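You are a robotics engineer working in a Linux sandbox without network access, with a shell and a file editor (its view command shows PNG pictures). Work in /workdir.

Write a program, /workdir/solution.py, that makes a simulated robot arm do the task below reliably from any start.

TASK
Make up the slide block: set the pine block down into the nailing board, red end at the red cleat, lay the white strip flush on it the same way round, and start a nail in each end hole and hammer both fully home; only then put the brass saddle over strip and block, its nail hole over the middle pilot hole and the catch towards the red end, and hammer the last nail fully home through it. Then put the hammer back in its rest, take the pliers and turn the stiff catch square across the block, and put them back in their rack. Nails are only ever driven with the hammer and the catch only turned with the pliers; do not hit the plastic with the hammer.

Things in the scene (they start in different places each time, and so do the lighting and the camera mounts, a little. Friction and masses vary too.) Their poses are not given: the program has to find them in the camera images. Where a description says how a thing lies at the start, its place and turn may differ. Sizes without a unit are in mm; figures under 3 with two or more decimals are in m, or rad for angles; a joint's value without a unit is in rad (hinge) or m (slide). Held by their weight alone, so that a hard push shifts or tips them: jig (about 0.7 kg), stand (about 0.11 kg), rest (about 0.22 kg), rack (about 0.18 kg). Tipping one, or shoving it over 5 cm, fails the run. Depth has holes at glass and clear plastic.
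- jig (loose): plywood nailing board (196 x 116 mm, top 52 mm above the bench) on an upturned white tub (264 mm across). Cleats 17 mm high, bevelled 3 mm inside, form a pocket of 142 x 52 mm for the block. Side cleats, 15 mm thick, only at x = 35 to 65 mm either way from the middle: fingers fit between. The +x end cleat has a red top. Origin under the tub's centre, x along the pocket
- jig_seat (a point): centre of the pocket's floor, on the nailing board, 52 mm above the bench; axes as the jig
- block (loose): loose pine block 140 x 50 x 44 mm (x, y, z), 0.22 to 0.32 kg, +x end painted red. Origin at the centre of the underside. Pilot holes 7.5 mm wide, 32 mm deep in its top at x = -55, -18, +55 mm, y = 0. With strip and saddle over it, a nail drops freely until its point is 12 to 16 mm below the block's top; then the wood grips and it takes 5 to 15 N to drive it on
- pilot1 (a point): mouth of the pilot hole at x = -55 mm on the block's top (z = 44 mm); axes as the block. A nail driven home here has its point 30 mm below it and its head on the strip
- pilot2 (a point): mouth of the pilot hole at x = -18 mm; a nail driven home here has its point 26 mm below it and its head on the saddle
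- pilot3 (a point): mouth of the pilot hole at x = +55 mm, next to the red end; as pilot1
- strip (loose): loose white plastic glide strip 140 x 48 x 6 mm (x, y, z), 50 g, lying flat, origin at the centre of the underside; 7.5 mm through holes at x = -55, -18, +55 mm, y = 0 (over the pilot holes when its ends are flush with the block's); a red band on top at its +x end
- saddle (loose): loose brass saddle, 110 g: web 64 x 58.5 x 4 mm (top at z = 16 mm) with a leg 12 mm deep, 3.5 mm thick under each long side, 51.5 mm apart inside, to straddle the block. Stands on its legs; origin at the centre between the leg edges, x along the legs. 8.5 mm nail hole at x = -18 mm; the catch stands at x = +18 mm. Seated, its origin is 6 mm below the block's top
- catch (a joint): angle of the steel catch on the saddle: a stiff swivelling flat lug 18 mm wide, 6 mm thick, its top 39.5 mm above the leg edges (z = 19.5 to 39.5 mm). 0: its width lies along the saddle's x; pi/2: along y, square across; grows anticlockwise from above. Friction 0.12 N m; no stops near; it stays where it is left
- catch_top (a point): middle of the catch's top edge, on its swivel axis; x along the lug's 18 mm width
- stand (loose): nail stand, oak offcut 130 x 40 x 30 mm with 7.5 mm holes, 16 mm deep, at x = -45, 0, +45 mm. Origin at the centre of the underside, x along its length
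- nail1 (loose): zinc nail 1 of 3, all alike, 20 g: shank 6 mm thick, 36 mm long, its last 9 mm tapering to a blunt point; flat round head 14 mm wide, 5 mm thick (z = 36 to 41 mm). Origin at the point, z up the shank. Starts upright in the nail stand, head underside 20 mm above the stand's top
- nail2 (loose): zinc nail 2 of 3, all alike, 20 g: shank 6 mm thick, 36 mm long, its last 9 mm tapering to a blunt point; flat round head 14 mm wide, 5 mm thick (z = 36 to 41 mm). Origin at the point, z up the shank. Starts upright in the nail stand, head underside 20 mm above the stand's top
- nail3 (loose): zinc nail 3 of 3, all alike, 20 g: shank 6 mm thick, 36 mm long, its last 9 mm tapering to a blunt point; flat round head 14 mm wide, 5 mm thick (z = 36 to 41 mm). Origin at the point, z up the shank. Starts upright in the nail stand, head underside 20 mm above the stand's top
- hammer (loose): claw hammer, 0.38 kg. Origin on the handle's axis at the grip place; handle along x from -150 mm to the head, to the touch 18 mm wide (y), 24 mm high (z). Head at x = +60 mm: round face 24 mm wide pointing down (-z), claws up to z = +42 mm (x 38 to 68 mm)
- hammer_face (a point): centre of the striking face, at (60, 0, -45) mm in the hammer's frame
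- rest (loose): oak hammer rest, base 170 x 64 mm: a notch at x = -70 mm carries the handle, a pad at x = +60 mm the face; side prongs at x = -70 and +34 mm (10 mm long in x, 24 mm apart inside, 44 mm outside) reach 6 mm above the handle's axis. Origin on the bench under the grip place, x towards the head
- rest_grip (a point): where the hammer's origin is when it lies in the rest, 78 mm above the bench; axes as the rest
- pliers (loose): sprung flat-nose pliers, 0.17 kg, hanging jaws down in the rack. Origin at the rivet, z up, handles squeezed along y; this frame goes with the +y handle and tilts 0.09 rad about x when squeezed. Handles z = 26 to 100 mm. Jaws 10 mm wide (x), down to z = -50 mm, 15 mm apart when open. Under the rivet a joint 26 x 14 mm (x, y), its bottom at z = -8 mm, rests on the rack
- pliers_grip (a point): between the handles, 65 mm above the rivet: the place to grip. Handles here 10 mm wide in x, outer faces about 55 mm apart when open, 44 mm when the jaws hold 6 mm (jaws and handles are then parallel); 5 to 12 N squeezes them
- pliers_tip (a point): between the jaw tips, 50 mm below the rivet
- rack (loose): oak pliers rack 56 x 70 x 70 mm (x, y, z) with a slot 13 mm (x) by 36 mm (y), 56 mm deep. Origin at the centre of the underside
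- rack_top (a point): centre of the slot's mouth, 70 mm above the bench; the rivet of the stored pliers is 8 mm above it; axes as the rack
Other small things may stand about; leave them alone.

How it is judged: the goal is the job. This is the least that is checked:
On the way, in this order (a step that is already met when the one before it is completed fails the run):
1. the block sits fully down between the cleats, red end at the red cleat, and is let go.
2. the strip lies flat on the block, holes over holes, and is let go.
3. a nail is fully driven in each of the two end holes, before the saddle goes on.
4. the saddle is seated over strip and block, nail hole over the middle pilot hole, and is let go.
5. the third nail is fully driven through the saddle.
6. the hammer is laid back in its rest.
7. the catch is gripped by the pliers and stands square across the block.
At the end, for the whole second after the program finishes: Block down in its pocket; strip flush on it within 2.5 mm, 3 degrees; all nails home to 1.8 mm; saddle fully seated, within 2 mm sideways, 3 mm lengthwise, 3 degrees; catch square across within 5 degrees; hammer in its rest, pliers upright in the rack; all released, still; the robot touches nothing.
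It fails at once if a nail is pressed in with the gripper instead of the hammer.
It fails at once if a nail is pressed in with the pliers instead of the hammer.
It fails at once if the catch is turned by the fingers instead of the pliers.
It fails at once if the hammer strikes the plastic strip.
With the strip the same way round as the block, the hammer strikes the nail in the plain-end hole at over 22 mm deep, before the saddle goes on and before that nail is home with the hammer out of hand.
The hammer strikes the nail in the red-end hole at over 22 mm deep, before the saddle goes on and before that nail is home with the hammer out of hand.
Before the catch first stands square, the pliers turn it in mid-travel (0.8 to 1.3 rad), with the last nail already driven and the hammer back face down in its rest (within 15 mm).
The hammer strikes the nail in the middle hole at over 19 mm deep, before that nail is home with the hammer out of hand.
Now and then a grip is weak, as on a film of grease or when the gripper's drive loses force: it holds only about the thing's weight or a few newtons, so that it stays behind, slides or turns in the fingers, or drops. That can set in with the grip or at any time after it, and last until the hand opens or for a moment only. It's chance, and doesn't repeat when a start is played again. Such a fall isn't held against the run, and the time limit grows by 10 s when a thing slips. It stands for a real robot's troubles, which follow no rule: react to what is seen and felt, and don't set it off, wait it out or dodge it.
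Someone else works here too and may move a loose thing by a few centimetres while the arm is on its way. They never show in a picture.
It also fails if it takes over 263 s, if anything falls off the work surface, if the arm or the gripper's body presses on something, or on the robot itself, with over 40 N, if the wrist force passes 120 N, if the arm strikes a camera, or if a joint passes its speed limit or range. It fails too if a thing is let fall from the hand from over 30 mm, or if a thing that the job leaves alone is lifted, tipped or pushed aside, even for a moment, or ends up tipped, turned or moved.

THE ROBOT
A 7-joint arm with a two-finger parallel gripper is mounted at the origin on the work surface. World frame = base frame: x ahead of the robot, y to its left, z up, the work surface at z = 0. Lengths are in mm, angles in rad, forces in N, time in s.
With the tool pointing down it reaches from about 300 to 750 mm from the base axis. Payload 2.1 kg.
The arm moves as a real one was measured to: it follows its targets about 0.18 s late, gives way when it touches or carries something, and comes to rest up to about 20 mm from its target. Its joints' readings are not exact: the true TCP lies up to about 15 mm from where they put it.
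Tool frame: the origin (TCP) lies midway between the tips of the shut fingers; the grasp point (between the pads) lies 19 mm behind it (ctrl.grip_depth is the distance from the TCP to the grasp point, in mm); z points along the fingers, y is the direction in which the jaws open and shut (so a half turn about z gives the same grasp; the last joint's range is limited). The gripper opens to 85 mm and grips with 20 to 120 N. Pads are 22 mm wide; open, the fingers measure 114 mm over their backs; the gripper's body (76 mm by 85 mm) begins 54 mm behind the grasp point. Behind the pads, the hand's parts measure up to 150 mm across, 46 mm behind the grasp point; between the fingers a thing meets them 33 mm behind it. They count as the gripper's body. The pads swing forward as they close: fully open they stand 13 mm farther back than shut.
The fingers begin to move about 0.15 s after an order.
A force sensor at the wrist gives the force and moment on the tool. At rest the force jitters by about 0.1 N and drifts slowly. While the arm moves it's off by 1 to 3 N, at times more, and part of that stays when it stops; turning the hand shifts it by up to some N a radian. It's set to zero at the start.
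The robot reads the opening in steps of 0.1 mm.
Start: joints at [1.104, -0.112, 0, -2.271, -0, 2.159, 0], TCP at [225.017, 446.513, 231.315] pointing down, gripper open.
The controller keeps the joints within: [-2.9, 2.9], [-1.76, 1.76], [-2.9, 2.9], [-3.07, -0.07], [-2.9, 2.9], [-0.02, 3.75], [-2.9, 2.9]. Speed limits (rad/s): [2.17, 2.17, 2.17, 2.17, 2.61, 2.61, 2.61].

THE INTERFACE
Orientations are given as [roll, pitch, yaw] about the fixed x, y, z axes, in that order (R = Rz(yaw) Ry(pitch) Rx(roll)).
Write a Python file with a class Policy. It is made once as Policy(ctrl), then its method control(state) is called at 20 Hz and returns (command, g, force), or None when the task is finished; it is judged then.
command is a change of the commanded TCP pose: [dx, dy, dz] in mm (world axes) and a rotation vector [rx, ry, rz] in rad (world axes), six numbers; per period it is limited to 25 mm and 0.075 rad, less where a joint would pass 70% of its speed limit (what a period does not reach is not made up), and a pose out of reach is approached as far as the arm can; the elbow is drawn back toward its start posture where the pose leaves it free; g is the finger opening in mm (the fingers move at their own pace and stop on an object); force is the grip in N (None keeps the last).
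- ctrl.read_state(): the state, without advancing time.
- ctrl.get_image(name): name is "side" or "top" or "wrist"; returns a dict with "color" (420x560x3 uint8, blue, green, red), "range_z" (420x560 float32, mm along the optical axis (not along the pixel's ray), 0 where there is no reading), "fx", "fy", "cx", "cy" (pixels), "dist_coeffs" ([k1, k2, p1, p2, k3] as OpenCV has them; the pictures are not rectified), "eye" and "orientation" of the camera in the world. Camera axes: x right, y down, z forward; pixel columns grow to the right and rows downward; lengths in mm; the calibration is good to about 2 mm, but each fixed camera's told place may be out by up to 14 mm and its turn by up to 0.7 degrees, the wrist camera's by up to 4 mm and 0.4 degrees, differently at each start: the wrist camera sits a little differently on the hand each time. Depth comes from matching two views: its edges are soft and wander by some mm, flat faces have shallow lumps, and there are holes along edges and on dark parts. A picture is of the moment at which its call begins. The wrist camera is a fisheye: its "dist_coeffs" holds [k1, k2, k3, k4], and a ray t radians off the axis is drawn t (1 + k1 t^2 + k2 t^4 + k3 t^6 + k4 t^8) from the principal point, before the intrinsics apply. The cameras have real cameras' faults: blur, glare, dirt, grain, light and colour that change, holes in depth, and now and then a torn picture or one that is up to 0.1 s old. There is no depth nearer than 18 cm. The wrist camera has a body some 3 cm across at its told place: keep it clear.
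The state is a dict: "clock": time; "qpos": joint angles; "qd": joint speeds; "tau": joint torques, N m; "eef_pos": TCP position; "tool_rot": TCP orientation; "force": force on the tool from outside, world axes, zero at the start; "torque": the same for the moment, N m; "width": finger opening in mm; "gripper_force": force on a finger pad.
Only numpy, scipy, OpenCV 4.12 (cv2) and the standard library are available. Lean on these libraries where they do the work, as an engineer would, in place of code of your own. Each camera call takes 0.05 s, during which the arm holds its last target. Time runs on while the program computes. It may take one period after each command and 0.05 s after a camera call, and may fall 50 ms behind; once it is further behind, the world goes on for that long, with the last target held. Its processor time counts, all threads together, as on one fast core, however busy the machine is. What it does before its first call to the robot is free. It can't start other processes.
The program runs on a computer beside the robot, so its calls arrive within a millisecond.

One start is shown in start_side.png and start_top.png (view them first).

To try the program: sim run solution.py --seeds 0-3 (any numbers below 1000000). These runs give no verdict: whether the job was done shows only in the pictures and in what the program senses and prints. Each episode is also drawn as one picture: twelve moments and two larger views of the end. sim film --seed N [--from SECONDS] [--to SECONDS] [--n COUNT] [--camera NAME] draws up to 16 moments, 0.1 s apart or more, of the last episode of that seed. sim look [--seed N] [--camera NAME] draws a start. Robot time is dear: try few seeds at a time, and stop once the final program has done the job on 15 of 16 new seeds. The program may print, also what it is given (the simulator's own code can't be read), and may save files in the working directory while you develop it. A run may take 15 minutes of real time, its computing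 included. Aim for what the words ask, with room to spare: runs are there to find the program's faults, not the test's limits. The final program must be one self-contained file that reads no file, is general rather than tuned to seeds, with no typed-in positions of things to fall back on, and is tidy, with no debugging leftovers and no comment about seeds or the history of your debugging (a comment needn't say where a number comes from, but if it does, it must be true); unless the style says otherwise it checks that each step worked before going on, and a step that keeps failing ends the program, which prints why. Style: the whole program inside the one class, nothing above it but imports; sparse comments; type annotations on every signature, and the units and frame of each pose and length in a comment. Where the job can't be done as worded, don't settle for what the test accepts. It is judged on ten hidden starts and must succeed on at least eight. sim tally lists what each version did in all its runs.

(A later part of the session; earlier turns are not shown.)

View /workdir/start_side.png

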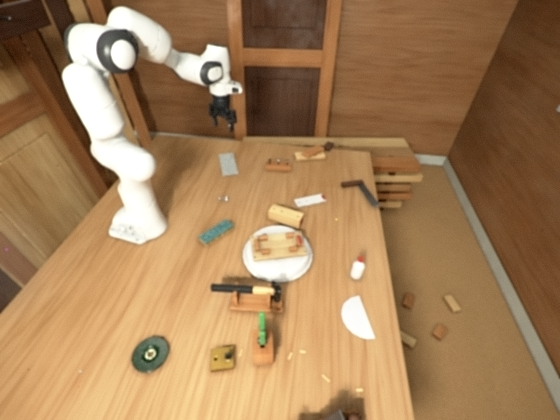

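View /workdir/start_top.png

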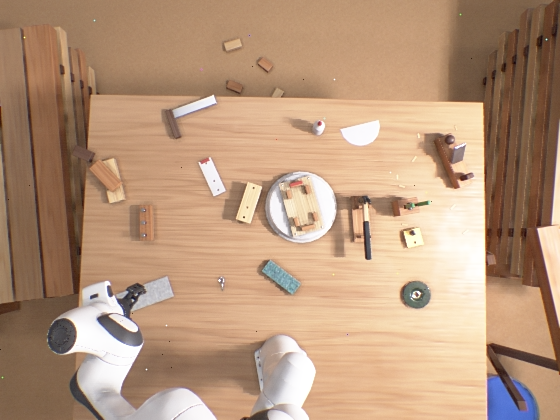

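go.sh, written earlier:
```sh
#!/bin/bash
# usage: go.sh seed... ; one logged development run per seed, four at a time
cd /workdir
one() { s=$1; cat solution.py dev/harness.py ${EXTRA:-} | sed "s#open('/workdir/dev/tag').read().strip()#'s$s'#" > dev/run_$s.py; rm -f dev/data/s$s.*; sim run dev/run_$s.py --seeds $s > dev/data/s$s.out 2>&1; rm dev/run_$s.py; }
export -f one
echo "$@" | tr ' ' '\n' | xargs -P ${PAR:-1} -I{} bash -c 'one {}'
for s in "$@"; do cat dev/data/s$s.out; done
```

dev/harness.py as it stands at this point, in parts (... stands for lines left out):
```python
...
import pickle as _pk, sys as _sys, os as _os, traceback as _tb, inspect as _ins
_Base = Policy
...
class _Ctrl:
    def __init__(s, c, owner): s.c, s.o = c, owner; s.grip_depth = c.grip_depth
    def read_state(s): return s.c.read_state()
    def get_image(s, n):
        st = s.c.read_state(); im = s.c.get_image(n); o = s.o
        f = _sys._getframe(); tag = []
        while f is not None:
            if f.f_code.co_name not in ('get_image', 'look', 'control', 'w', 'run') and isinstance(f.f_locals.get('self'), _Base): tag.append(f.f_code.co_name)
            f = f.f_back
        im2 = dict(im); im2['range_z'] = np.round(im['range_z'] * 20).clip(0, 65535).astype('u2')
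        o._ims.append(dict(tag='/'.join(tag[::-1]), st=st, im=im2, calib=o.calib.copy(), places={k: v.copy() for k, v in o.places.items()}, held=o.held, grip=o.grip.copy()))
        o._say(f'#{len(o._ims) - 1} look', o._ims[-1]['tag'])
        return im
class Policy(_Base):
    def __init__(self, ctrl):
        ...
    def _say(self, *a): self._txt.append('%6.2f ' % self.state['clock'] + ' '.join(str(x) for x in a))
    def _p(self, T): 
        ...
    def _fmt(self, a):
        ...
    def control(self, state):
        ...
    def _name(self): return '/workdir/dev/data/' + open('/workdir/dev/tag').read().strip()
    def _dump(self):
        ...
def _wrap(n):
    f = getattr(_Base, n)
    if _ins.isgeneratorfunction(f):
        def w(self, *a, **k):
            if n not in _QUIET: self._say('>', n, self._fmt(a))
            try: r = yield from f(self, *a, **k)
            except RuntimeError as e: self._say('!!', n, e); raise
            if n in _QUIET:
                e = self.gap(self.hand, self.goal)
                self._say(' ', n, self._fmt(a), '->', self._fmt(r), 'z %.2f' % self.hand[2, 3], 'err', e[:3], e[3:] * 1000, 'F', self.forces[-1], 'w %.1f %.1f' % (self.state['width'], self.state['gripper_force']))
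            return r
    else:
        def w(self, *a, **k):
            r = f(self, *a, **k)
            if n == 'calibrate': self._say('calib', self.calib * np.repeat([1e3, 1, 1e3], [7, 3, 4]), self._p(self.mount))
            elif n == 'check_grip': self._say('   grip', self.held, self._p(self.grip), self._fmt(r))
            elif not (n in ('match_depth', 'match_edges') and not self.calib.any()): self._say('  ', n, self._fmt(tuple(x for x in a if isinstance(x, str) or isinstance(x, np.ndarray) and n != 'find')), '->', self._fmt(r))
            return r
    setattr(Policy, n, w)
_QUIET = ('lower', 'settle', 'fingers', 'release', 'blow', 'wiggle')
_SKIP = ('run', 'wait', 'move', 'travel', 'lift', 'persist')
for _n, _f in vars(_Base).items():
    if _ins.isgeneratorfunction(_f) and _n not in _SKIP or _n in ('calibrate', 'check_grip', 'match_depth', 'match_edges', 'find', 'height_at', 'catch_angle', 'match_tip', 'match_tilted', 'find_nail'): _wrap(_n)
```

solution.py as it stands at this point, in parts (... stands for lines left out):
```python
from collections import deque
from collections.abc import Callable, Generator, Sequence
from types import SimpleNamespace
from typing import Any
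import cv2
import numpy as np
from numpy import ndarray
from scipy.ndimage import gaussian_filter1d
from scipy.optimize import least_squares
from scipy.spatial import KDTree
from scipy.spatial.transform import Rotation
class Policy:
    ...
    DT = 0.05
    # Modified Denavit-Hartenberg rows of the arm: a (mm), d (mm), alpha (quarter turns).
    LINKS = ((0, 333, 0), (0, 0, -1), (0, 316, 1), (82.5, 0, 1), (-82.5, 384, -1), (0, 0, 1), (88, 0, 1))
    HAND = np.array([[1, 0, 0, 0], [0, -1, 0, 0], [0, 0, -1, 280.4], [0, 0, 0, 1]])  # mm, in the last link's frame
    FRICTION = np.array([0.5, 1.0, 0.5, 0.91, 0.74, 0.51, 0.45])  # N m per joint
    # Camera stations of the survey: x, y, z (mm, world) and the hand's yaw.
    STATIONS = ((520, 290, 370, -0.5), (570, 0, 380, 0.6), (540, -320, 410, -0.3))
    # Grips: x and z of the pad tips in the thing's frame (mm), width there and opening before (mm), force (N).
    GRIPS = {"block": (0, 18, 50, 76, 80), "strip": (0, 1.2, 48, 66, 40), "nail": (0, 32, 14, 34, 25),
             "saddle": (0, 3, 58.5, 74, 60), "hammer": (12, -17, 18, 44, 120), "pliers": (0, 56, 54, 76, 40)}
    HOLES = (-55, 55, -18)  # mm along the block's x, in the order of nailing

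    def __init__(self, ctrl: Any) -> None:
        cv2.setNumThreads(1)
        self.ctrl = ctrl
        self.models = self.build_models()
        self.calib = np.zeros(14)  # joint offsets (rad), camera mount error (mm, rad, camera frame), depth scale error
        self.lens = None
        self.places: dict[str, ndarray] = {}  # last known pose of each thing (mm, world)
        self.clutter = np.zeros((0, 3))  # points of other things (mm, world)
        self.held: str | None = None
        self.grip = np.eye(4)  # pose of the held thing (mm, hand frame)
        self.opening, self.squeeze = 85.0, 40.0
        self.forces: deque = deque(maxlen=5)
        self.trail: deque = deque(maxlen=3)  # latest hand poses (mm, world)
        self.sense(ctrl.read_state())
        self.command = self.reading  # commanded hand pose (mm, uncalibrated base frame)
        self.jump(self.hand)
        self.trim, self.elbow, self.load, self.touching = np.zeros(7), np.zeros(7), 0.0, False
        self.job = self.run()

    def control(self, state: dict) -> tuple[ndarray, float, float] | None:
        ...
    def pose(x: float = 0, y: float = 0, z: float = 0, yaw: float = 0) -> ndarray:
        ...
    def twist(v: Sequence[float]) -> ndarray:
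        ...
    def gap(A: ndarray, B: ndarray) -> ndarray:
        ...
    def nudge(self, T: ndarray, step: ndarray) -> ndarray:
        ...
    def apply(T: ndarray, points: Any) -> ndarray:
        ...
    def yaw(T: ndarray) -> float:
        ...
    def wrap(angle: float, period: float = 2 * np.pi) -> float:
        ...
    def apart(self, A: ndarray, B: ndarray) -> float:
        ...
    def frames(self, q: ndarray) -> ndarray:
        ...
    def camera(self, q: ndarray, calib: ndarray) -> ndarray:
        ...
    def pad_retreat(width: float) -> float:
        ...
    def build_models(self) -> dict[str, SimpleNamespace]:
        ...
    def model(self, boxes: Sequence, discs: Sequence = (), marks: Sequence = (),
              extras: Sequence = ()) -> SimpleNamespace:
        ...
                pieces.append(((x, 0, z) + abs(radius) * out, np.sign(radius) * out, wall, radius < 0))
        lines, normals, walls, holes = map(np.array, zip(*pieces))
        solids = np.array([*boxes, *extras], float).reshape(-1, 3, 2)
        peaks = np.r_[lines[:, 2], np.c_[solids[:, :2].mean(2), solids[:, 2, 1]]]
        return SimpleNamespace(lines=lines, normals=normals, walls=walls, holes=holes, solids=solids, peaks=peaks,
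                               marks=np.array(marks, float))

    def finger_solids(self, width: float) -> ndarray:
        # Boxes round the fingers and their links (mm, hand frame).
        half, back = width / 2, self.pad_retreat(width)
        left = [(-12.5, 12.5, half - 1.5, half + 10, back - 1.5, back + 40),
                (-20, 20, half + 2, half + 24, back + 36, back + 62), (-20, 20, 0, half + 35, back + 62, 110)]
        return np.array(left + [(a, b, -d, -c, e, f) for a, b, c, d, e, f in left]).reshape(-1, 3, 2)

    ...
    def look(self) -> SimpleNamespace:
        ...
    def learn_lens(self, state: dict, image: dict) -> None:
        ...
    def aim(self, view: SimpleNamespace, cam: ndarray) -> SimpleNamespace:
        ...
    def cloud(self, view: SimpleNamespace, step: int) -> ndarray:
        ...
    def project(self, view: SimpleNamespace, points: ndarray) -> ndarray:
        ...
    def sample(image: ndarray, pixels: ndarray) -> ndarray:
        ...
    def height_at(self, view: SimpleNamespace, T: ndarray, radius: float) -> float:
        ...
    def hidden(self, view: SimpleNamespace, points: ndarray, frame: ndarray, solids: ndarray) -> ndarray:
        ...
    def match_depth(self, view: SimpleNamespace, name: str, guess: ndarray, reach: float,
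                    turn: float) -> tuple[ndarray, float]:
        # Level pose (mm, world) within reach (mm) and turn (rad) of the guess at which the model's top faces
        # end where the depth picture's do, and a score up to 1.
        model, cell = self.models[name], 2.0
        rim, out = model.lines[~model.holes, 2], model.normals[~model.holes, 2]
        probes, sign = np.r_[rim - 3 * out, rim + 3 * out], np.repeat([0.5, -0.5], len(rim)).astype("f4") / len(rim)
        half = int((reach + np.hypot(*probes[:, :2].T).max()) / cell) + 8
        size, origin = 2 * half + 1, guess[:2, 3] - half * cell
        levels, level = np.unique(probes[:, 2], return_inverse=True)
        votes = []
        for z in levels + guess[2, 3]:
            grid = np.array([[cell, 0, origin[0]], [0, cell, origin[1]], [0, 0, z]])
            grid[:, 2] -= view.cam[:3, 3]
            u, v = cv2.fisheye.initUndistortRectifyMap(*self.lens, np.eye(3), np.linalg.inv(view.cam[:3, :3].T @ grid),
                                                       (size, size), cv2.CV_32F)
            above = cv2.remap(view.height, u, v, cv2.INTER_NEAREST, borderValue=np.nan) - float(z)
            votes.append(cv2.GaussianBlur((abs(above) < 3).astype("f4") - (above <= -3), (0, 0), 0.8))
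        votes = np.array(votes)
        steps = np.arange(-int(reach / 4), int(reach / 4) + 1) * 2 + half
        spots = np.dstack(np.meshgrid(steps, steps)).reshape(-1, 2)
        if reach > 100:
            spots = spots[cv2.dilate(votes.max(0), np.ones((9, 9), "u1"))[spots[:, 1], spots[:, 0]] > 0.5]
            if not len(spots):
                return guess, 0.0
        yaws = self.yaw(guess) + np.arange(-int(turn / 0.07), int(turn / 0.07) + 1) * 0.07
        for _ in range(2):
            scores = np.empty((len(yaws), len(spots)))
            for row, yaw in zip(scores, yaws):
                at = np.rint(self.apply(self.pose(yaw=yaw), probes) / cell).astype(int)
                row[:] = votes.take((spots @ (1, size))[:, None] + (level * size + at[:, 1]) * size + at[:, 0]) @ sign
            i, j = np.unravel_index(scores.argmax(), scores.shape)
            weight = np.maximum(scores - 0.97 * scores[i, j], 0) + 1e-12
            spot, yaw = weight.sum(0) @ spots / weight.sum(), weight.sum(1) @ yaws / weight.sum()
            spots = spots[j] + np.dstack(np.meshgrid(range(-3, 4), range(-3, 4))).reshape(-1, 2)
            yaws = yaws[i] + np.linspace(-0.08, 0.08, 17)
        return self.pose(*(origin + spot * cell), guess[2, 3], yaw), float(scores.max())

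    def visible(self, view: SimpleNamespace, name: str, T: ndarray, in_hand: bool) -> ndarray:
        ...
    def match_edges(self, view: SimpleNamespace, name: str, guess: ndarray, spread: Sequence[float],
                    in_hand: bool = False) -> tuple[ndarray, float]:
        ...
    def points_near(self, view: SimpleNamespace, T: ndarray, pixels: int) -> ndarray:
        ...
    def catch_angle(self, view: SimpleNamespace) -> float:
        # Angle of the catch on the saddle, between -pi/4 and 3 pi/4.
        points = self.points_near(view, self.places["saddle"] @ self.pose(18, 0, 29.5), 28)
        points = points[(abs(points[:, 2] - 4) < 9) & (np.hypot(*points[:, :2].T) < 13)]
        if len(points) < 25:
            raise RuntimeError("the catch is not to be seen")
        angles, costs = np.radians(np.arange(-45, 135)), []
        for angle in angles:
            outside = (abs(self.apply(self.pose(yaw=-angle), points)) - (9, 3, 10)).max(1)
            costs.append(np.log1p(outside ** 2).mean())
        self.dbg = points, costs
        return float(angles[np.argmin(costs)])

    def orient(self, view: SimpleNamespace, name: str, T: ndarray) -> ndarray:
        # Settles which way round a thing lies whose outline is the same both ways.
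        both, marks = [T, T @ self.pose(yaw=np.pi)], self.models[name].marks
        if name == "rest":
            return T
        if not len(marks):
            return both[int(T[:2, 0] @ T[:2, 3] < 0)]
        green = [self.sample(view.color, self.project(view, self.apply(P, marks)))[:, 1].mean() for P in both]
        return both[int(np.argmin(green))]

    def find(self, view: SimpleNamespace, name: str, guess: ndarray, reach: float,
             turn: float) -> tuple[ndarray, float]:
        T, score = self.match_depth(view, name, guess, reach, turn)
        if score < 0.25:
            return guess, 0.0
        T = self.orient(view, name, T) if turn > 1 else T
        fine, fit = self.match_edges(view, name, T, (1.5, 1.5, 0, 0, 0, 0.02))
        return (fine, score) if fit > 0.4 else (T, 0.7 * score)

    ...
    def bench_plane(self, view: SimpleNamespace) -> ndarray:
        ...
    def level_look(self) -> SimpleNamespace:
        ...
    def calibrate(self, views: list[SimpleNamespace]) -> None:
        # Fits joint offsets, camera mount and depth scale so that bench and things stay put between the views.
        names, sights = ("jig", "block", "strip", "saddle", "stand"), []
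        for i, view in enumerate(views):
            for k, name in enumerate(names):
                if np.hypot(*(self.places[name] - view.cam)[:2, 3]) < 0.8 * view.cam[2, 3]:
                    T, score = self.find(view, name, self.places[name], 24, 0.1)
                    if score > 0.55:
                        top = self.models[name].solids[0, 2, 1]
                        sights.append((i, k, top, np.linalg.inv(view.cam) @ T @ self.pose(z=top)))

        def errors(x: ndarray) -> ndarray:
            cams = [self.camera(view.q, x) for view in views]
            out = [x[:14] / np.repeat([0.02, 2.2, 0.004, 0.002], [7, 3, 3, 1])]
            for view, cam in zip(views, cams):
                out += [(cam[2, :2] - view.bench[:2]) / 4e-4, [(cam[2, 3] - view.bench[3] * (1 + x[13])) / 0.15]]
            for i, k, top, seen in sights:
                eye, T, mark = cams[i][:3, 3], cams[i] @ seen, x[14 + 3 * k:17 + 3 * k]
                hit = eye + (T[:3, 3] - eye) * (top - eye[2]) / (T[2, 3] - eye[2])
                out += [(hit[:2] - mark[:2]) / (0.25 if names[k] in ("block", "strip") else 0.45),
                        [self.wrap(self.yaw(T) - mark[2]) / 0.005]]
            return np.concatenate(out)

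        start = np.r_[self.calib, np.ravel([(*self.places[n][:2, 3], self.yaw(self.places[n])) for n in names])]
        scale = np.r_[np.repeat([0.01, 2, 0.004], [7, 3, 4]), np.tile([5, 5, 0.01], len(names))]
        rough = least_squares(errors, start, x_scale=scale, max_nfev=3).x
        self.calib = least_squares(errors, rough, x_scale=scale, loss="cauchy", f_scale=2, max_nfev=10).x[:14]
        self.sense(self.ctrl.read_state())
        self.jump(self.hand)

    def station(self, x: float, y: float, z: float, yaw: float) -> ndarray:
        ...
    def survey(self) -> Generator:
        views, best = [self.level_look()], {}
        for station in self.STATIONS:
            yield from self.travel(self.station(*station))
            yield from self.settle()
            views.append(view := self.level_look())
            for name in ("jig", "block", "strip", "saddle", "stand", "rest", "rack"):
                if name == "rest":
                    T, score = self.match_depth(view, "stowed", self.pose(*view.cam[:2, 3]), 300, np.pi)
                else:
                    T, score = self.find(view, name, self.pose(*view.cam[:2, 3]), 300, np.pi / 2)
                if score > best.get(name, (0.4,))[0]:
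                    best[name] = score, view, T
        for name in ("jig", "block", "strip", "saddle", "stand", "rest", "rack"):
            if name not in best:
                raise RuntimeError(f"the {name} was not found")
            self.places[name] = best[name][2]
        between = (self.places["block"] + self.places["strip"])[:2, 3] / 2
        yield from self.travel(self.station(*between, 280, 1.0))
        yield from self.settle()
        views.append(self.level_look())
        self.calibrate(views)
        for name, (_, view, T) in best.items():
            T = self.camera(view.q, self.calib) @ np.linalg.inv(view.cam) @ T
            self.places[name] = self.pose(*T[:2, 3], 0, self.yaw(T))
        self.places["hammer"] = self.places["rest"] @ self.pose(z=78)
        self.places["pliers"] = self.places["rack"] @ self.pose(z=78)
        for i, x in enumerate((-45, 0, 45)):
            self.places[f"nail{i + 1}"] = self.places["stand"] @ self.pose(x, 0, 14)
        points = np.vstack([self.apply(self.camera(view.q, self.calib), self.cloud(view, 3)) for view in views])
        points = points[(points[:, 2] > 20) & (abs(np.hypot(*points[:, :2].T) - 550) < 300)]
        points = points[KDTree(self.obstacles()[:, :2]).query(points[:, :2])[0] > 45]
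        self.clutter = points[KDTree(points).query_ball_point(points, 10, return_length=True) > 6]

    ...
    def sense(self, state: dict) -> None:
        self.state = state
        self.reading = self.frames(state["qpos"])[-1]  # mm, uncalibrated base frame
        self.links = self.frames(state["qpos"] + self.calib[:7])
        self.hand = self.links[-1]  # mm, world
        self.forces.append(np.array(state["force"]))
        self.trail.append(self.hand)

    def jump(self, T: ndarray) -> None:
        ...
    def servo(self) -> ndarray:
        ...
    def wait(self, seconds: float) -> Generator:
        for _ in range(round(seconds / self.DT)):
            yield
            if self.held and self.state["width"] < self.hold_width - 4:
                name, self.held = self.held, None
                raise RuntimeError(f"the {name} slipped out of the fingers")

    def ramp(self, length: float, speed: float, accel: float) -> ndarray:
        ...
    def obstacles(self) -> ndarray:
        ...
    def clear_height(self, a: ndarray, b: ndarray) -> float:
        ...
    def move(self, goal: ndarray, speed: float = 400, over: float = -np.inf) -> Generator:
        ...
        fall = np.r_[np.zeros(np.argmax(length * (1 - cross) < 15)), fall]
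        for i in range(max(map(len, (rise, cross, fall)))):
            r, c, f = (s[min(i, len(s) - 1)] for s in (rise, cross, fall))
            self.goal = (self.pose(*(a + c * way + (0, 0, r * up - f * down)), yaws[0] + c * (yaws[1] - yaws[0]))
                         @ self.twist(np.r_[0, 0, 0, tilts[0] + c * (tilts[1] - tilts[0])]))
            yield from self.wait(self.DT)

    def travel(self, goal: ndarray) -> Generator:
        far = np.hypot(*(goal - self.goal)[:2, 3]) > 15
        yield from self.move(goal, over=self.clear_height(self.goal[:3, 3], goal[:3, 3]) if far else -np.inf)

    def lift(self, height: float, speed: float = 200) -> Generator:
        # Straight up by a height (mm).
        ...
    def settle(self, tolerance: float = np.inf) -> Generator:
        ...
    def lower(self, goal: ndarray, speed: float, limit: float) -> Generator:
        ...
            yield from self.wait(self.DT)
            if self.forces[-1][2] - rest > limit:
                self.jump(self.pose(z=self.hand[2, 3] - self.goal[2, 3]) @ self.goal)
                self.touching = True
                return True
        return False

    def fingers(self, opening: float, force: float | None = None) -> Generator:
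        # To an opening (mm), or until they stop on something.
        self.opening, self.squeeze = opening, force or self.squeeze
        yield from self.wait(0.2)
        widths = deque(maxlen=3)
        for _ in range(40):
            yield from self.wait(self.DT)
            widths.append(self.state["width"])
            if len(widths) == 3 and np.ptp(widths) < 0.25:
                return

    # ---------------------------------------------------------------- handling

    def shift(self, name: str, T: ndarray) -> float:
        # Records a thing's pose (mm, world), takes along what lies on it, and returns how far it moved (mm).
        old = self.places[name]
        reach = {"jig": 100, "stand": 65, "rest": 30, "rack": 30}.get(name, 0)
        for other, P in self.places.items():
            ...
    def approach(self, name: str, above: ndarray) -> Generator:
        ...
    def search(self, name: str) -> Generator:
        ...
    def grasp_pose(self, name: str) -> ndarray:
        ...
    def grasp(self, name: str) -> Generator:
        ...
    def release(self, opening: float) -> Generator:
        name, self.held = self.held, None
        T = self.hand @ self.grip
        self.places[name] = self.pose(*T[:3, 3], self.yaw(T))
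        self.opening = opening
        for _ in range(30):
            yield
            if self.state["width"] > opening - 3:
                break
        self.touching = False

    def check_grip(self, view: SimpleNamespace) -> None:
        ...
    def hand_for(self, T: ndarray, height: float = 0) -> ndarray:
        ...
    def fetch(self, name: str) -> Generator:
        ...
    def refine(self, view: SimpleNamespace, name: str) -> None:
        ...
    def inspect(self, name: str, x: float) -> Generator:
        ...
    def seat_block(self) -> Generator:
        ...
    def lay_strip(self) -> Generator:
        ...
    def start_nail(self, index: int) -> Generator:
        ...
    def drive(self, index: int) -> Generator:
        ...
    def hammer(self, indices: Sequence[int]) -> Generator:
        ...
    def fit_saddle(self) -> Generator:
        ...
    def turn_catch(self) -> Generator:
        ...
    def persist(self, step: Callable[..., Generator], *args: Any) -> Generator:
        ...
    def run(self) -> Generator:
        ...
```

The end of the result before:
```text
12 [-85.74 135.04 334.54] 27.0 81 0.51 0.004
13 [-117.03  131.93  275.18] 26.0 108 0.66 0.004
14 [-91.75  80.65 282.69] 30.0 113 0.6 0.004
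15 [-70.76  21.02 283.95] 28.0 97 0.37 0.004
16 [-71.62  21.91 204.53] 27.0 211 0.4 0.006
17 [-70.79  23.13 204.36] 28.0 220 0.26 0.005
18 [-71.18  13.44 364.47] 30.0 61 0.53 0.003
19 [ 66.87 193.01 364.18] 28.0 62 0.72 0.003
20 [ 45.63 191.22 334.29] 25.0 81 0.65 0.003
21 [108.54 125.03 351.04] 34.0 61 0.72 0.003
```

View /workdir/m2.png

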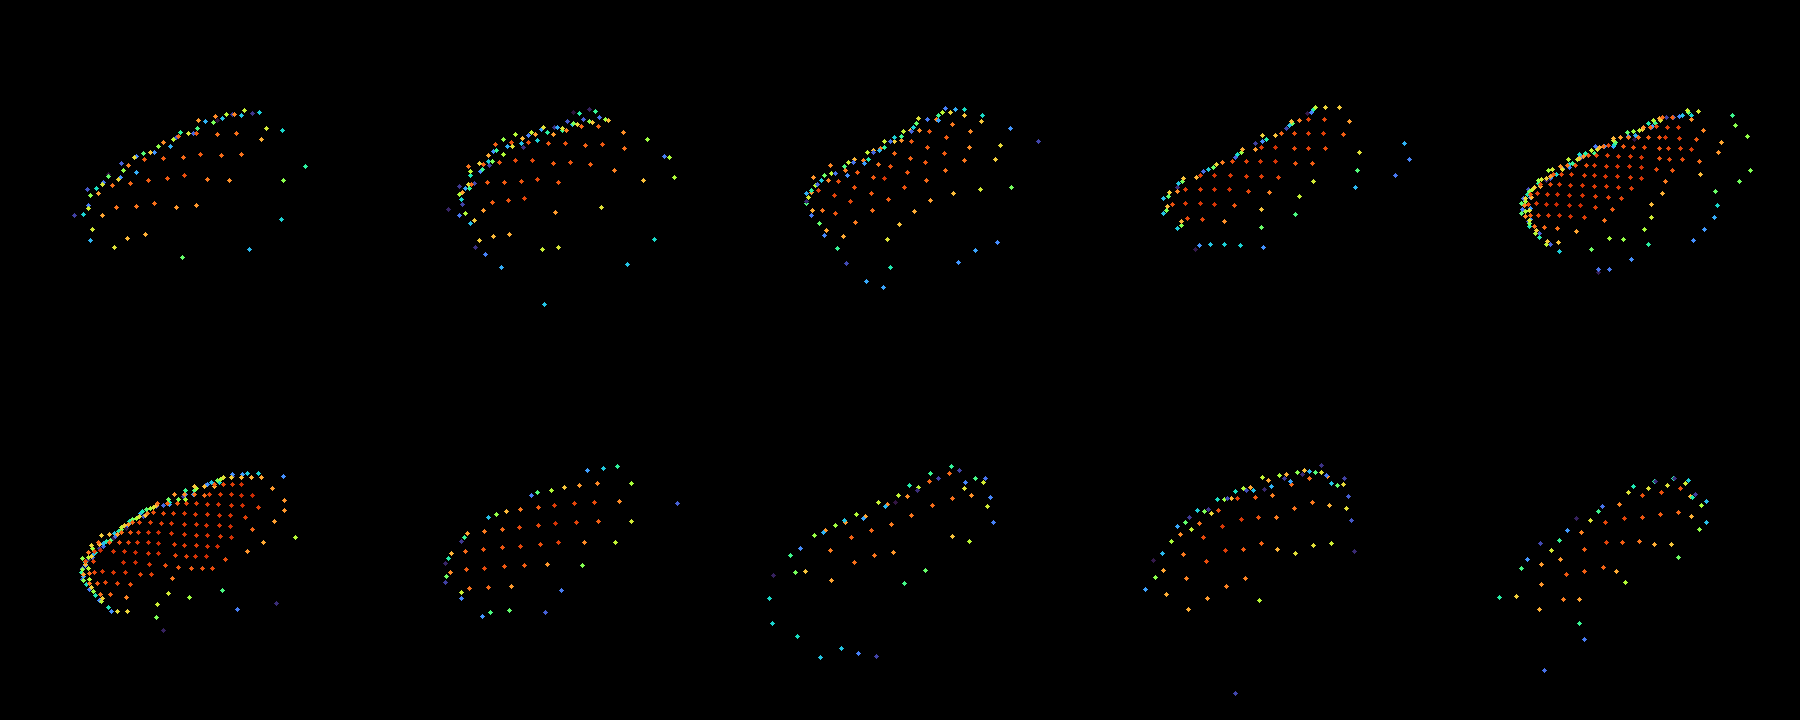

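```bash
cd /workdir; python3 - <<'E'
s=open('solution.py').read()
s=s.replace("        self.dbg = points, costs\n","")
a=s.index("    # ---------------------------------------------------------------- handling")
s=s[:a]+'''    # ---------------------------------------------------------------- finding things

    def shift(self, name: str, T: ndarray) -> float:
        # Records a thing's pose (mm, world) and returns how far it moved (mm). What lies on it moves along.
        old, moved = self.places[name], self.apart(T, self.places[name])
        reach = {"jig": 100, "stand": 65, "rest": 30, "rack": 30}.get(name, 0) if moved > 2.5 else 0
        for other, P in self.places.items():
            if other == name or (other != self.held and P[2, 3] > 5 and np.hypot(*(P - old)[:2, 3]) < reach):
                self.places[other] = T @ np.linalg.inv(old) @ P
        return moved

    def approach(self, name: str, above: ndarray) -> Generator:
        # Brings the hand to a pose (mm) in a thing's frame, following the thing if it has been moved.
        # Returns the view from there.
        for _ in range(5):
            yield from self.travel(self.within_reach(self.places[name] @ above))
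            yield from self.settle()
            for _ in range(2):
                view = self.look()
                T, score = self.find(view, name, self.places[name], 72, 0.5)
                if score > 0.65:
                    break
            else:
                yield from self.search(name)
                continue
            if self.shift(name, T) < 6:
                return view
        raise RuntimeError(f"the {name} could not be made out")

    def overlook(self, T: ndarray) -> Generator:
        # Returns a view from high above a pose (mm, world).
        yield from self.travel(self.within_reach(self.station(*T[:2, 3], 380, np.arctan2(T[1, 3], T[0, 3]) / 2)))
        yield from self.settle()
        return self.look()

    def search(self, name: str) -> Generator:
        old = self.places[name]
        T, score = self.find((yield from self.overlook(old)), name, old, 200, 0.9)
        if score < 0.65:
            self.astray.add(name)
            raise RuntimeError(f"the {name} is not to be seen")
        self.shift(name, T)

    def strays(self, view: SimpleNamespace, name: str) -> ndarray:
        # Depth points round where a thing was lost that belong to nothing else known (mm, world).
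        points = self.apply(view.cam, self.cloud(view, 1) * (1 + self.calib[13]))
        points = points[(points[:, 2] > 3) & (np.hypot(*(points - self.places[name][:3, 3])[:, :2].T) < 230)]
        points = points[(points[:, 2] > 43) | (np.hypot(*(points - self.places["jig"][:3, 3])[:, :2].T) > 137)]
        for other, T in self.places.items():
            if other != name:
                local = self.apply(np.linalg.inv(T), points)[:, None]
                solids = self.shape(other).solids + (-3, 3)
                points = points[~((local > solids[..., 0]) & (local < solids[..., 1])).all(2).any(1)]
        return points

    def find_fallen(self, name: str) -> Generator:
        # Finds a flat-topped thing that has come down anywhere, level or leaning.
        view = yield from self.overlook(self.places[name])
        points, cam, top = self.strays(view, name), view.cam, self.models[name].solids[0, 2, 1]
        random, best = np.random.default_rng(0), (0.65, None)
        for _ in range(4):
            if len(points) < 300:
                break
            seeds = points[random.integers(len(points), size=40)]
            patches = points[KDTree(points).query(seeds, 120)[1]]
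            normals = np.linalg.svd(patches - patches.mean(1, keepdims=True), full_matrices=False)[2][:, 2]
            on = ((abs(points @ normals.T - (patches.mean(1) * normals).sum(1)) < 1.5)
                  & (np.linalg.norm(points[:, None] - seeds, axis=2) < 130))
            on = on[:, (on.sum(0) * (abs(normals[:, 2]) > 0.75)).argmax()]
            face, points = points[on], points[~on]
            normal = np.linalg.svd(face - face.mean(0), full_matrices=False)[2][2]
            lean = Rotation.align_vectors(normal * np.sign(normal[2]), (0, 0, 1))[0]
            plane = self.twist(np.r_[face.mean(0), lean.as_rotvec()])
            T, score = self.find(self.aim(view, np.linalg.inv(plane) @ cam), name, self.pose(z=-top), 48, np.pi / 2)
            if score > best[0] and (plane @ T)[2, 3] > -3:
                best = score, plane @ T
        if best[1] is None or self.contrast(self.aim(view, cam), name, best[1]) < 0.06:
            raise RuntimeError(f"the {name} is lost or no longer lies face up")
        self.places[name] = best[1]

    def nail_at(self, view: SimpleNamespace, mouth: ndarray) -> ndarray | None:
        # Centre of the head's top of a nail in the hole with this mouth (mm, world), in the mouth's frame (mm).
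        points = self.points_near(view, mouth @ self.pose(z=12), 30)
        around = np.hypot(*points[:, :2].T)
        ground = points[(abs(around - 14) < 3) & (abs(points[:, 2]) < 2.5), 2]
        points = points[(around < 13) & (abs(points[:, 2] - 21) < 18)]
        if len(points) < 30:
            return None
        top = points[points[:, 2] > np.percentile(points[:, 2], 75) - 2]
        centre = top.mean(0)
        core = top[np.hypot(*(top - centre)[:, :2].T) < 3.5, 2]
        if len(core) < 8 or np.ptp(top[:, :2], axis=0).max() > 19:
            return None
        return np.r_[centre[:2], np.median(core) - (np.median(ground) if len(ground) > 20 else 0)]

    def refine(self, view: SimpleNamespace, name: str) -> None:
        # Sharpens the pose of a part on the jig with this view and a second one, which must agree.
        for _ in range(3):
            (A, a), (B, b) = (self.match_edges(v, name, self.places[name], (1.2, 1.2, 0, 0, 0, 0.015))
                              for v in (view, view := self.look()))
            if min(a, b) > 0.5 and np.hypot(*(A - B)[:2, 3]) < 0.8:
                self.places[name] = self.nudge(A, self.gap(B, A) / 2)
                return
        raise RuntimeError(f"the {name} is not where it was put")

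    def inspect(self, name: str) -> Generator:
        # Backs off from a part just put on the jig and measures it.
        above = self.pose(20, 0, self.models[name].solids[0, 2, 1] + 62)
        yield from self.move(self.within_reach(self.places[name] @ above), over=self.goal[2, 3] + 45)
        yield from self.settle()
        for _ in range(2):
            view = self.look()
            T, score = self.find(view, name, self.places[name], 12, 0.15)
            top = T @ self.pose(z=self.models[name].solids[0, 2, 1])
            heights = [self.height_at(view, top @ self.pose(x, y), 4) - top[2, 3]
                       for x, y in ((-26, -15), (-26, 15), (0, -15), (0, 15))]
            if score > 0.65 and np.nanmax(np.abs(heights)) < 1.8:
                self.places[name] = T
                self.refine(view, name)
                self.astray.discard(name)
                return
        self.astray.add(name)
        raise RuntimeError(f"the {name} does not sit fully down")

    # ---------------------------------------------------------------- handling

    def pick(self, name: str) -> Generator:
        # Comes down on a thing from above, takes hold of it and lifts it clear.
        x, z, width, _, force, clear = self.GRIPS[name.rstrip("123")]
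        goal = self.places[name] @ self.pose(x, 0, z - self.pad_retreat(width))
        if (yield from self.lower(goal, 110, 8)) and self.hand[2, 3] > goal[2, 3] + 2.5:
            self.astray.add(name)
            raise RuntimeError(f"the fingers met something on the way to the {name}")
        self.opening, self.squeeze = width + 7, force
        yield from self.settle(1.0)
        self.touching = True
        for self.opening in np.arange(width + 4, width - 3, -1.5):
            yield from self.wait(self.DT)
        yield from self.fingers(self.PLIERS_AJAR if name == "pliers" else 0)
        if not -5 < self.state["width"] - width < 2.5:
            self.astray.add(name)
            raise RuntimeError(f"the fingers missed the {name}")
        grip = np.linalg.inv(self.hand) @ self.places[name]
        pitch = np.arctan2(grip[0, 2], grip[2, 2])
        self.held, self.grip = name, self.twist((grip[0, 3], 0, grip[2, 3], 0, pitch, 0))
        self.hold_width, self.least_force = self.state["width"], 1.5 if name == "pliers" else 0.4 * force
        try:
            yield from self.lift(clear, 130)
            if self.check_grip(self.look()) > 4:
                raise RuntimeError(f"the {name} slides in the fingers")
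        except RuntimeError:
            self.least_force = 0
            if self.held:
                self.jump(self.goal)
                yield from self.lower(goal, 60, 6)
                yield from self.release()
            self.places[name] = goal @ self.pose(-x, 0, self.pad_retreat(width) - z)
            raise
        if name not in self.HOLDERS:
            self.least_force = 0

    def release(self) -> Generator:
        name, self.held, self.least_force = self.held, None, 0
        T = self.hand @ self.grip
        self.places[name] = self.pose(*T[:3, 3], self.yaw(T))
        self.opening = self.GRIPS[name.rstrip("123")][3] - 4
        for _ in range(30):
            yield
            if self.state["width"] > self.opening - 3:
                break
        self.touching = False

    def check_grip(self, view: SimpleNamespace) -> float:
        # Measures how the held thing sits in the fingers and returns how far it has moved there (mm).
        if self.held not in ("block", "strip", "saddle", "hammer"):
            return 0.0
        pinch, guess = self.pose(z=10), view.hand @ self.grip
        T, fit = self.match_edges(view, self.held, guess, (1.2, 0.8, 0.4, 0, 0.006, 0.008), True)
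        slips = [(0, 0)] if fit > 0.75 else [(z, a) for z in (0, -7, -14) for a in np.arange(-4, 5) * 0.1]
        for z, a in slips:
            guess = view.hand @ pinch @ self.twist((0, 0, z, 0, a, 0)) @ np.linalg.inv(pinch) @ self.grip
            loose, better = self.match_edges(view, self.held, guess, (2.5, 0.6, 2.5, 0, 0.04, 0.006), True)
            change = abs(self.gap(loose, T))
            if better > fit + 0.08 or (better >= fit and (change[2] > 2 or change[3:].max() > 0.03)):
                T, fit = loose, better
        if fit < 0.5:
            return np.inf
        moved = self.gap(np.linalg.inv(view.hand) @ T, self.grip)
        self.grip = self.nudge(self.grip, moved)
        return float(np.linalg.norm(moved[:3]) + 50 * np.linalg.norm(moved[3:]))

    def hand_for(self, T: ndarray, height: float = 0) -> ndarray:
        # Hand pose that holds the load a height (mm) above the pose T (mm, both in the same frame).
        return self.pose(z=height) @ T @ np.linalg.inv(self.grip)

    def short_of(self, T: ndarray) -> float:
        # How far the load still is above the pose T (mm, world).
        return float((self.hand @ self.grip - T)[2, 3])

    def fetch(self, name: str) -> Generator:
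        # Picks up block, strip or saddle from wherever it lies.
        if self.held == name:
            return
        self.opening, top = self.GRIPS[name][3], self.models[name].solids[0, 2, 1]
        if name in self.astray:
            yield from self.find_fallen(name)
            self.astray.discard(name)
            yield from self.travel(self.pose(z=55) @ self.places[name] @ self.pose(z=top))
            yield from self.settle()
            T, fit = self.match_edges(self.look(), name, self.places[name], (1.5, 1.5, 0, 0, 0, 0.02))
            if fit > 0.6:
                self.places[name] = T
        else:
            yield from self.approach(name, self.pose(12, 0, top + 58))
        yield from self.pick(name)

    def carry(self, name: str, above: ndarray) -> Generator:
        # Holds block, strip or saddle at a pose (mm, jig's frame) and returns the view. If the grip has become
        # too poor to place it with, sets it down to be picked up anew.
        yield from self.fetch(name)
        origin = self.places[name]
        view = yield from self.approach("jig", self.hand_for(above))
        if np.isinf(self.check_grip(view)) or self.grip[2, 2] < 0.95:
            self.grip = self.pose(*self.grip[:3, 3])
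            yield from self.travel(self.hand_for(origin, 55))
            yield from self.lower(self.hand_for(origin, -3), 50, 4)
            yield from self.release()
            self.astray.add(name)
            raise RuntimeError(f"the {name} has turned in the fingers")
        return view

    def feel_in(self, seat: ndarray, speed: float, limit: float, swing: float) -> Generator:
        # Lowers the load to a pose (mm, world). If it catches, works it to and fro by up to `swing` (mm)
        # under light pressure until it drops.
        yield from self.lower(self.hand_for(seat, -3), speed, limit)
        for t in np.arange(0, 3, self.DT):
            if self.short_of(seat) < 2:
                return
            reach = swing * min(1, 0.3 + t / 1.5)
            wiggle = self.pose(0.6 * reach * np.sin(3.1 * t), reach * np.sin(7 * t), 0, 0.012 * reach * np.sin(4.6 * t))
            self.goal = self.hand_for(seat @ wiggle, self.short_of(seat) - 3)
            yield from self.wait(self.DT)
        self.jump(self.hand)
        raise RuntimeError(f"the {self.held} will not go down")

    def take_tool(self, name: str) -> Generator:
        if self.held == name:
            return
        self.opening = self.GRIPS[name][3]
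        if not (yield from self.in_holder(name)):
            raise RuntimeError(f"the {name} is not in the {self.HOLDERS[name]}")
        yield from self.pick(name)

    def in_holder(self, name: str) -> Generator:
        # Looks from above whether a tool is properly in its holder, and notes its pose if so.
        holder = self.HOLDERS[name]
        view = yield from self.approach(holder, self.pose(22, 0, 150 if name == "hammer" else 200))
        seat = self.places[holder] @ self.pose(z=78)
        if name == "hammer":
            T = self.match_edges(view, name, seat, (2, 1.5, 0, 0, 0, 0.015))[0]
            errors = [self.height_at(view, T @ self.pose(x, 0, 12), 3) - 90 for x in (-70, -30, 15)]
        else:
            T, errors = seat, [self.height_at(view, seat @ self.pose(z=9), 3) - 87]
        self.places[name] = T
        return bool(np.isfinite(errors).any() and np.nanmax(np.abs(errors)) < 5)

    def stow(self, name: str) -> Generator:
        yield from self.take_tool(name)
        self.least_force, holder = 0, self.HOLDERS[name]
        aside, clear = (self.pose(35, -40, 128), 24) if name == "hammer" else (self.pose(35, 0, 142), 47)
        self.check_grip((yield from self.approach(holder, self.hand_for(aside))))
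        seat = self.places[holder] @ self.pose(z=78)
        yield from self.move(self.hand_for(seat, clear), over=self.hand_for(aside)[2, 3])
        yield from self.settle(0.7)
        yield from self.feel_in(seat, 45, 4, 3)
        yield from self.release()
        yield from self.lift(40)
        if not (yield from self.in_holder(name)):
            raise RuntimeError(f"the {name} does not sit in the {holder}")

    # ---------------------------------------------------------------- the job

    def seat_block(self) -> Generator:
        yield from self.carry("block", self.pose(z=102))
        seat = self.places["jig"] @ self.pose(z=52)
        yield from self.move(self.hand_for(seat, 22))
        yield from self.settle(1.0)
        yield from self.feel_in(seat, 35, 6, 3)
        yield from self.release()
        self.places["block"][2, 3] = 52
        yield from self.inspect("block")
        if self.apart(self.places["block"], seat) > 3.5 or self.contrast(self.look(), "block", seat) < 0:
            raise RuntimeError("the block is not in its pocket the right way round")

    def lay_strip(self) -> Generator:
        self.refine((yield from self.carry("strip", self.pose(65, 0, 122))), "block")
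        seat = self.places["block"] @ self.pose(z=44)
        yield from self.move(self.hand_for(seat, 5), over=self.hand_for(seat, 20)[2, 3])
        yield from self.settle(0.4)
        yield from self.lower(self.hand_for(seat, -3), 15, 1.5)
        yield from self.release()
        self.places["strip"][2, 3] = 96
        yield from self.inspect("strip")
        if self.apart(self.places["strip"], seat) > 1.2:
            raise RuntimeError("the strip is not flush")

    def mouth(self, index: int) -> ndarray:
        # Top of the hole in strip or saddle that a nail goes into (mm, world).
        cover, top = ("saddle", 16) if index == 2 else ("strip", 6)
        return self.places[cover] @ self.pose(self.HOLES[index], 0, top)

    def take_nail(self, name: str, x: float) -> Generator:
        # From the stand's hole at x (mm, stand's frame).
        self.opening = self.GRIPS["nail"][3]
        view = yield from self.approach("stand", self.pose(x + 20, 0, 108))
        hole = self.places["stand"] @ self.pose(x, 0, 30)
        head = self.nail_at(view, hole)
        if head is None or head[2] < 20:
            raise RuntimeError(f"{name} is not in the stand")
        T = self.match_edges(view, "nail", hole @ self.pose(*head[:2], -16), (0.7, 0.7, 0, 0, 0, 0))[0]
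        lean = (np.linalg.inv(hole) @ T)[0, 3]
        self.places[name] = T
        yield from self.pick(name)
        self.grip[0, 3] -= lean if abs(lean) > 1 else 0

    def start_nail(self, index: int) -> Generator:
        name, cover = f"nail{index + 1}", "saddle" if index == 2 else "strip"
        if self.held != name:
            yield from self.take_nail(name, 45 * (index - 1))
        above = np.linalg.inv(self.places["jig"]) @ self.mouth(index) @ self.pose(8, 0, 16)
        self.refine((yield from self.approach("jig", self.hand_for(above))), cover)
        mouth = self.mouth(index)
        for x, y in ((0, 0), (2, 0), (-2, 0), (0, 2), (0, -2), (4, 0), (-4, 0)):
            yield from self.move(self.hand_for(mouth @ self.pose(x, y), 4))
            yield from self.settle(0.5)
            # The point stops 6 mm inside the block, well short of where the wood grips.
            yield from self.lower(self.hand_for(mouth @ self.pose(x, y), 90 - mouth[2, 3]), 25, 2.5)
            if self.short_of(mouth) < -4:
                break
            self.touching = False
        else:
            raise RuntimeError(f"{name} does not enter its hole")
        yield from self.release()
        yield from self.move(self.within_reach(mouth @ self.pose(25, 0, 78)), over=self.goal[2, 3] + 35)
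        yield from self.settle()
        for _ in range(2):
            if (head := self.nail_at(self.look(), mouth)) is not None and head[2] + mouth[2, 3] < 130:
                self.places[name] = mouth @ self.pose(*head[:2], head[2] - 41)
                return
        raise RuntimeError(f"{name} is not standing in its hole")

    def blow(self, home: ndarray, proud: float) -> Generator:
        # Strikes a nail that stands `proud` (mm); `home` is the hammer's pose on it when driven (mm, world).
        # Returns how proud the hammer felt it afterwards (mm).
        self.touching = False
        yield from self.move(self.hand_for(home, proud + 20), 250)
        self.touching, lowest = True, np.inf
        for height in (19, 16, 11, 4, -3, -9, -12, -12, -12, -12):
            self.goal = self.hand_for(home, proud + height)
            yield from self.wait(self.DT)
            lowest = min(lowest, self.short_of(home))
        self.jump(self.hand_for(home, self.short_of(home)))
        return lowest

    def drive(self, index: int, head: ndarray) -> Generator:
        # `head` is the centre of the nail's top (mm, frame of its hole's mouth).
        home, proud = self.mouth(index) @ self.pose(*head[:2] / 2, 5) @ self.pose(-60, 0, 45), head[2] - 5
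        yield from self.move(self.hand_for(home, proud + 6), over=self.hand_for(home, 32)[2, 3])
        yield from self.settle(1.2)
        # Blows follow only once a light touch has shown that the nail, not the plastic, is under the face.
        if not (yield from self.lower(self.hand_for(home, max(proud - 6, -3)), 25, 2)):
            raise RuntimeError("the hammer does not find the nail")
        level = self.short_of(home)
        for _ in range(8):
            before, level = level, (yield from self.blow(home, level))
            if level < -2.5 or (level < 2 and before - level < 0.6):
                break
        yield from self.lift(15)

    def hammer_home(self, indices: Sequence[int]) -> Generator:
        yield from self.take_tool("hammer")
        for _ in range(4):
            view = yield from self.approach("jig", self.pose(50, -40, 176))
            if self.check_grip(view) > 12 or self.grip[2, 2] < 0.993:
                raise RuntimeError("the hammer has turned in the fingers")
            heads = {index: self.nail_at(view, self.mouth(index)) for index in indices}
            proud = [index for index, head in heads.items() if head is not None and head[2] > 5.8]
            if not proud and all(head is not None for head in heads.values()):
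                for index in indices:
                    self.places[f"nail{index + 1}"] = self.mouth(index) @ self.pose(z=-36)
                return
            for index in proud:
                yield from self.drive(index, heads[index])
        raise RuntimeError("a nail will not go home")

    def fit_saddle(self) -> Generator:
        view = yield from self.carry("saddle", self.pose(35, 0, 125))
        self.refine(view, "strip")
        seat = self.nudge(self.places["strip"], 0.5 * self.gap(self.places["block"], self.places["strip"]))
        seat[2, 3] = 90
        yield from self.move(self.hand_for(seat, 16), over=self.hand_for(seat, 28)[2, 3])
        yield from self.settle(0.4)
        yield from self.feel_in(seat, 18, 3, 2)
        yield from self.release()
        self.places["saddle"][2, 3] = 90
        yield from self.inspect("saddle")
        if np.hypot(*(self.places["saddle"] - seat)[:2, 3]) > 1.6:
            raise RuntimeError("the saddle's hole is not over the pilot hole")

    def see_catch(self) -> Generator:
        # With the pliers in hand: returns the catch's angle.
        view = yield from self.approach("jig", self.hand_for(self.pose(62, 0, 190)))
        self.refine(view, "saddle")
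        return float(np.median([self.catch_angle(v) for v in (view, self.look(), self.look())]))

    def turn_catch(self) -> Generator:
        yield from self.take_tool("pliers")
        angle = yield from self.see_catch()
        rivet = self.places["saddle"] @ self.pose(18, 0, 74)
        yield from self.move(self.hand_for(rivet @ self.pose(yaw=angle), 20), over=self.goal[2, 3])
        yield from self.settle(0.7)
        self.look()
        if (yield from self.lower(self.hand_for(rivet @ self.pose(yaw=angle)), 30, 2)):
            raise RuntimeError("the jaws landed on the catch")
        ajar, self.hold_width, self.squeeze, self.touching = self.hold_width, 30, 60, True
        for self.opening in np.arange(self.PLIERS_AJAR, 42, -1.5):
            yield from self.wait(self.DT)
        yield from self.fingers(0)
        bite, self.touching = self.state["width"], False
        self.look()
        yield from self.move(self.hand_for(rivet @ self.pose(yaw=np.pi / 2)), 250)
        yield from self.settle(0.6)
        self.look()
        twisted = self.state["width"] - bite
        yield from self.fingers(self.PLIERS_AJAR)
        self.hold_width = ajar
        yield from self.lift(26, 100)
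        angle = yield from self.see_catch()
        if twisted > 0.8 or abs(angle - np.pi / 2) > 0.12:
            raise RuntimeError("the catch is not square")

    def recover(self) -> Generator:
        # Gets the hand clear after a setback. A tool goes back to be gripped anew.
        self.jump(self.goal)
        self.least_force = 0
        if not self.held:
            yield from self.fingers(min(85, max(self.opening, self.state["width"] + 16)))
        yield from self.lift(25)
        if self.held in self.HOLDERS:
            yield from self.stow(self.held)

    def persist(self, step: Callable[..., Generator], *args: Any) -> Generator:
        for attempt in range(5):
            try:
                if attempt:
                    yield from self.recover()
                return (yield from step(*args))
            except RuntimeError as error:
                why = error
                print(f"{step.__name__}, try {attempt + 1}: {why}")
        raise RuntimeError(f"{step.__name__} keeps failing: {why}")

    def run(self) -> Generator:
        yield from self.persist(self.survey)
        yield from self.persist(self.seat_block)
        yield from self.persist(self.lay_strip)
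        yield from self.persist(self.start_nail, 0)
        yield from self.persist(self.start_nail, 1)
        yield from self.persist(self.hammer_home, (0, 1))
        yield from self.persist(self.stow, "hammer")
        yield from self.persist(self.fit_saddle)
        yield from self.persist(self.start_nail, 2)
        yield from self.persist(self.hammer_home, (2,))
        yield from self.persist(self.stow, "hammer")
        yield from self.persist(self.turn_catch)
        yield from self.persist(self.stow, "pliers")
'''
a=s.index("    # Grips: x and z"); b=s.index("    HOLES =")
s=s[:a]+'''    # Grips: x and z of the pad tips in the thing's frame, width there, opening before (all mm), force (N),
    # and the straight lift that frees the thing (mm).
    GRIPS = {"block": (0, 16, 50, 74, 80, 25), "strip": (0, 1.2, 48, 66, 40, 15), "nail": (0, 30, 14, 32, 25, 26),
             "saddle": (0, 2, 58.5, 74, 60, 20), "hammer": (14, -17, 18, 44, 120, 28),
             "pliers": (0, 56, 55, 76, 40, 56)}
    PLIERS_AJAR = 52.0  # mm of opening that hold the pliers with their jaws still apart
    HOLDERS = {"hammer": "rest", "pliers": "rack"}
'''+s[b:]
s=s.replace('''        self.held: str | None = None
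''','''        self.astray: set[str] = set()  # things that may have fallen or tilted
        self.held: str | None = None
        self.hold_width, self.least_force = 0.0, 0.0  # opening (mm) and pad force (N) that a sound grip keeps
        self.pad_forces: deque = deque(maxlen=3)
''')
s=s.replace('''        self.trail.append(self.hand)
''','''        self.pad_forces.append(state["gripper_force"])
        self.trail.append(self.hand)
''')
a=s.index("            if self.held and self.state[\"width\"] < self.hold_width - 4"); b=s.index("    def ramp(")
s=s[:a]+'''            name = self.held
            if name and (self.state["width"] < self.hold_width - 4 or max(self.pad_forces) < 0.02):
                self.places[name], self.held, self.least_force = self.hand @ self.grip, None, 0
                self.astray.add(name)
                raise RuntimeError(f"the {name} slipped out of the fingers")
            if max(self.pad_forces) < self.least_force:
                raise RuntimeError(f"the grip on the {name} is weak")

'''+s[b:]
s=s.replace('''    def fingers(self, opening: float, force: float | None = None) -> Generator:''','''    def fingers(self, opening: float) -> Generator:''').replace("self.opening, self.squeeze = opening, force or self.squeeze","self.opening = opening")
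s=s.replace('''    def travel(''','''    def within_reach(self, T: ndarray) -> ndarray:
        # A viewing pose (mm, world) drawn in to where the arm still moves well.
        radius = np.hypot(*T[:2, 3])
        return self.nudge(T, np.r_[T[:2, 3] * (np.clip(radius, 330, 745) / radius - 1), 0, 0, 0, 0])

    def travel(''')
s=s.replace('''    def finger_solids(''','''    def shape(self, name: str) -> SimpleNamespace:
        return self.models[name.rstrip("123")]

    def finger_solids(''')
import re
s=re.sub(r'self\.models\[(other|self\.held|name)\.rstrip\("123"\)\]\.',r'self.shape(\1).',s)
s=s.replace('''            weight = np.maximum(scores - 0.97''','''            at = np.rint(self.apply(self.pose(yaw=yaws[i]), probes) / cell).astype(int) + spots[j] @ np.eye(2, 3, dtype=int)
            evidence = abs(votes[level, at[:, 1], at[:, 0]]) @ abs(sign)
            weight = np.maximum(scores - 0.97''')
s=s.replace("guess[2, 3], yaw), float(scores.max())","guess[2, 3], yaw), float(scores.max() / max(evidence, least))")
s=s.replace('''        half = int((reach + np.hypot''','''        least = 0.25 if reach < 250 else 0.7  # share of the outline that has to be in sight
        half = int((reach + np.hypot''')
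s=s.replace("        if score < 0.25:\n            return guess, 0.0","        if score < 0.5:\n            return guess, 0.0")
s=s.replace("(fine, score) if fit > 0.4 else (T, 0.7 * score)","(fine, score) if fit > 0.4 else (T, 0.9 * score)")
s=s.replace("best.get(name, (0.4,))[0]:\n                    best[name] = score, view, T","best.get(name, (0.5,))[0]:\n                    best[name] = score, view, T")
s=s.replace("                if score > best.get","                score -= 0.1 * np.hypot(*(T - view.cam)[:2, 3]) / view.cam[2, 3]\n                if score > best.get")
s=s.replace("                    if score > 0.55:\n                        top","                    if score > 0.8:\n                        top")
a=s.index("    def orient("); b=s.index("    def find(")
s=s[:a]+'''    def contrast(self, view: SimpleNamespace, name: str, T: ndarray) -> float:
        # Positive if the thing lies this way round (mm, world), negative if the other way.
        mark, mirror = (self.sample(view.color, self.project(view, self.apply(P, self.models[name].marks)))[:, 1].mean()
                        for P in (T, T @ self.pose(yaw=np.pi)))
        return float((mirror - mark) / (mirror + mark + 1))

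'''+s[b:]
s=s.replace('''        T = self.orient(view, name, T) if turn > 1 else T
''','''        if turn > 1 and (self.contrast(view, name, T) if len(self.models[name].marks) else T[0, 0]) < 0:
            T = T @ self.pose(yaw=np.pi)
''')
open('solution.py','w').write(s)
h=open('dev/harness.py').read()
h=h.replace("'match_tip', 'match_tilted', 'find_nail'","'nail_at', 'contrast'").replace("'wiggle')","'feel_in')").replace("    setattr(Policy, n, w)","    w.__name__ = n; setattr(Policy, n, w)")
h=h.replace("'control', 'w', 'run')","'control', 'w', 'run', 'persist')")
open('dev/harness.py','w').write(h)
E
cat > dev/lg.sh <<'E'
#!/bin/bash
awk -v a=${2:-0} -v b=${3:-999} '$1+0>=a && $1+0<=b' /workdir/dev/data/s$1.txt | grep -v "match_depth\|survey\|> approach" | sed 's/ -\?0.000 -\?0.000//g; s/  */ /g' | cut -c1-170
E
chmod +x dev/lg.sh; time dev/go.sh 0; dev/lg.sh 0
```

```text
seed 0: stopped at 0.00 s: the program stopped with an error, or used up its computing time (0.0 s)
  peaks (forces smoothed over 0.04 s; joint_speed as a share of its limit): {'wrist_N': 0.0, 'joint_speed': 0.0}
  printed:
    Traceback (most recent call last):
      File "/workdir/dev/run_0.py", line 733
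        for v in (view, view := self.look()))
                        ^^^^^^^^^^^^^^^^^^^
    SyntaxError: assignment expression cannot be used in a comprehension iterable expression
1 run

real	0m1.521s
user	0m0.061s
sys	0m0.015s
awk: fatal: cannot open file `/workdir/dev/data/s0.txt' for reading: No such file or directory
```

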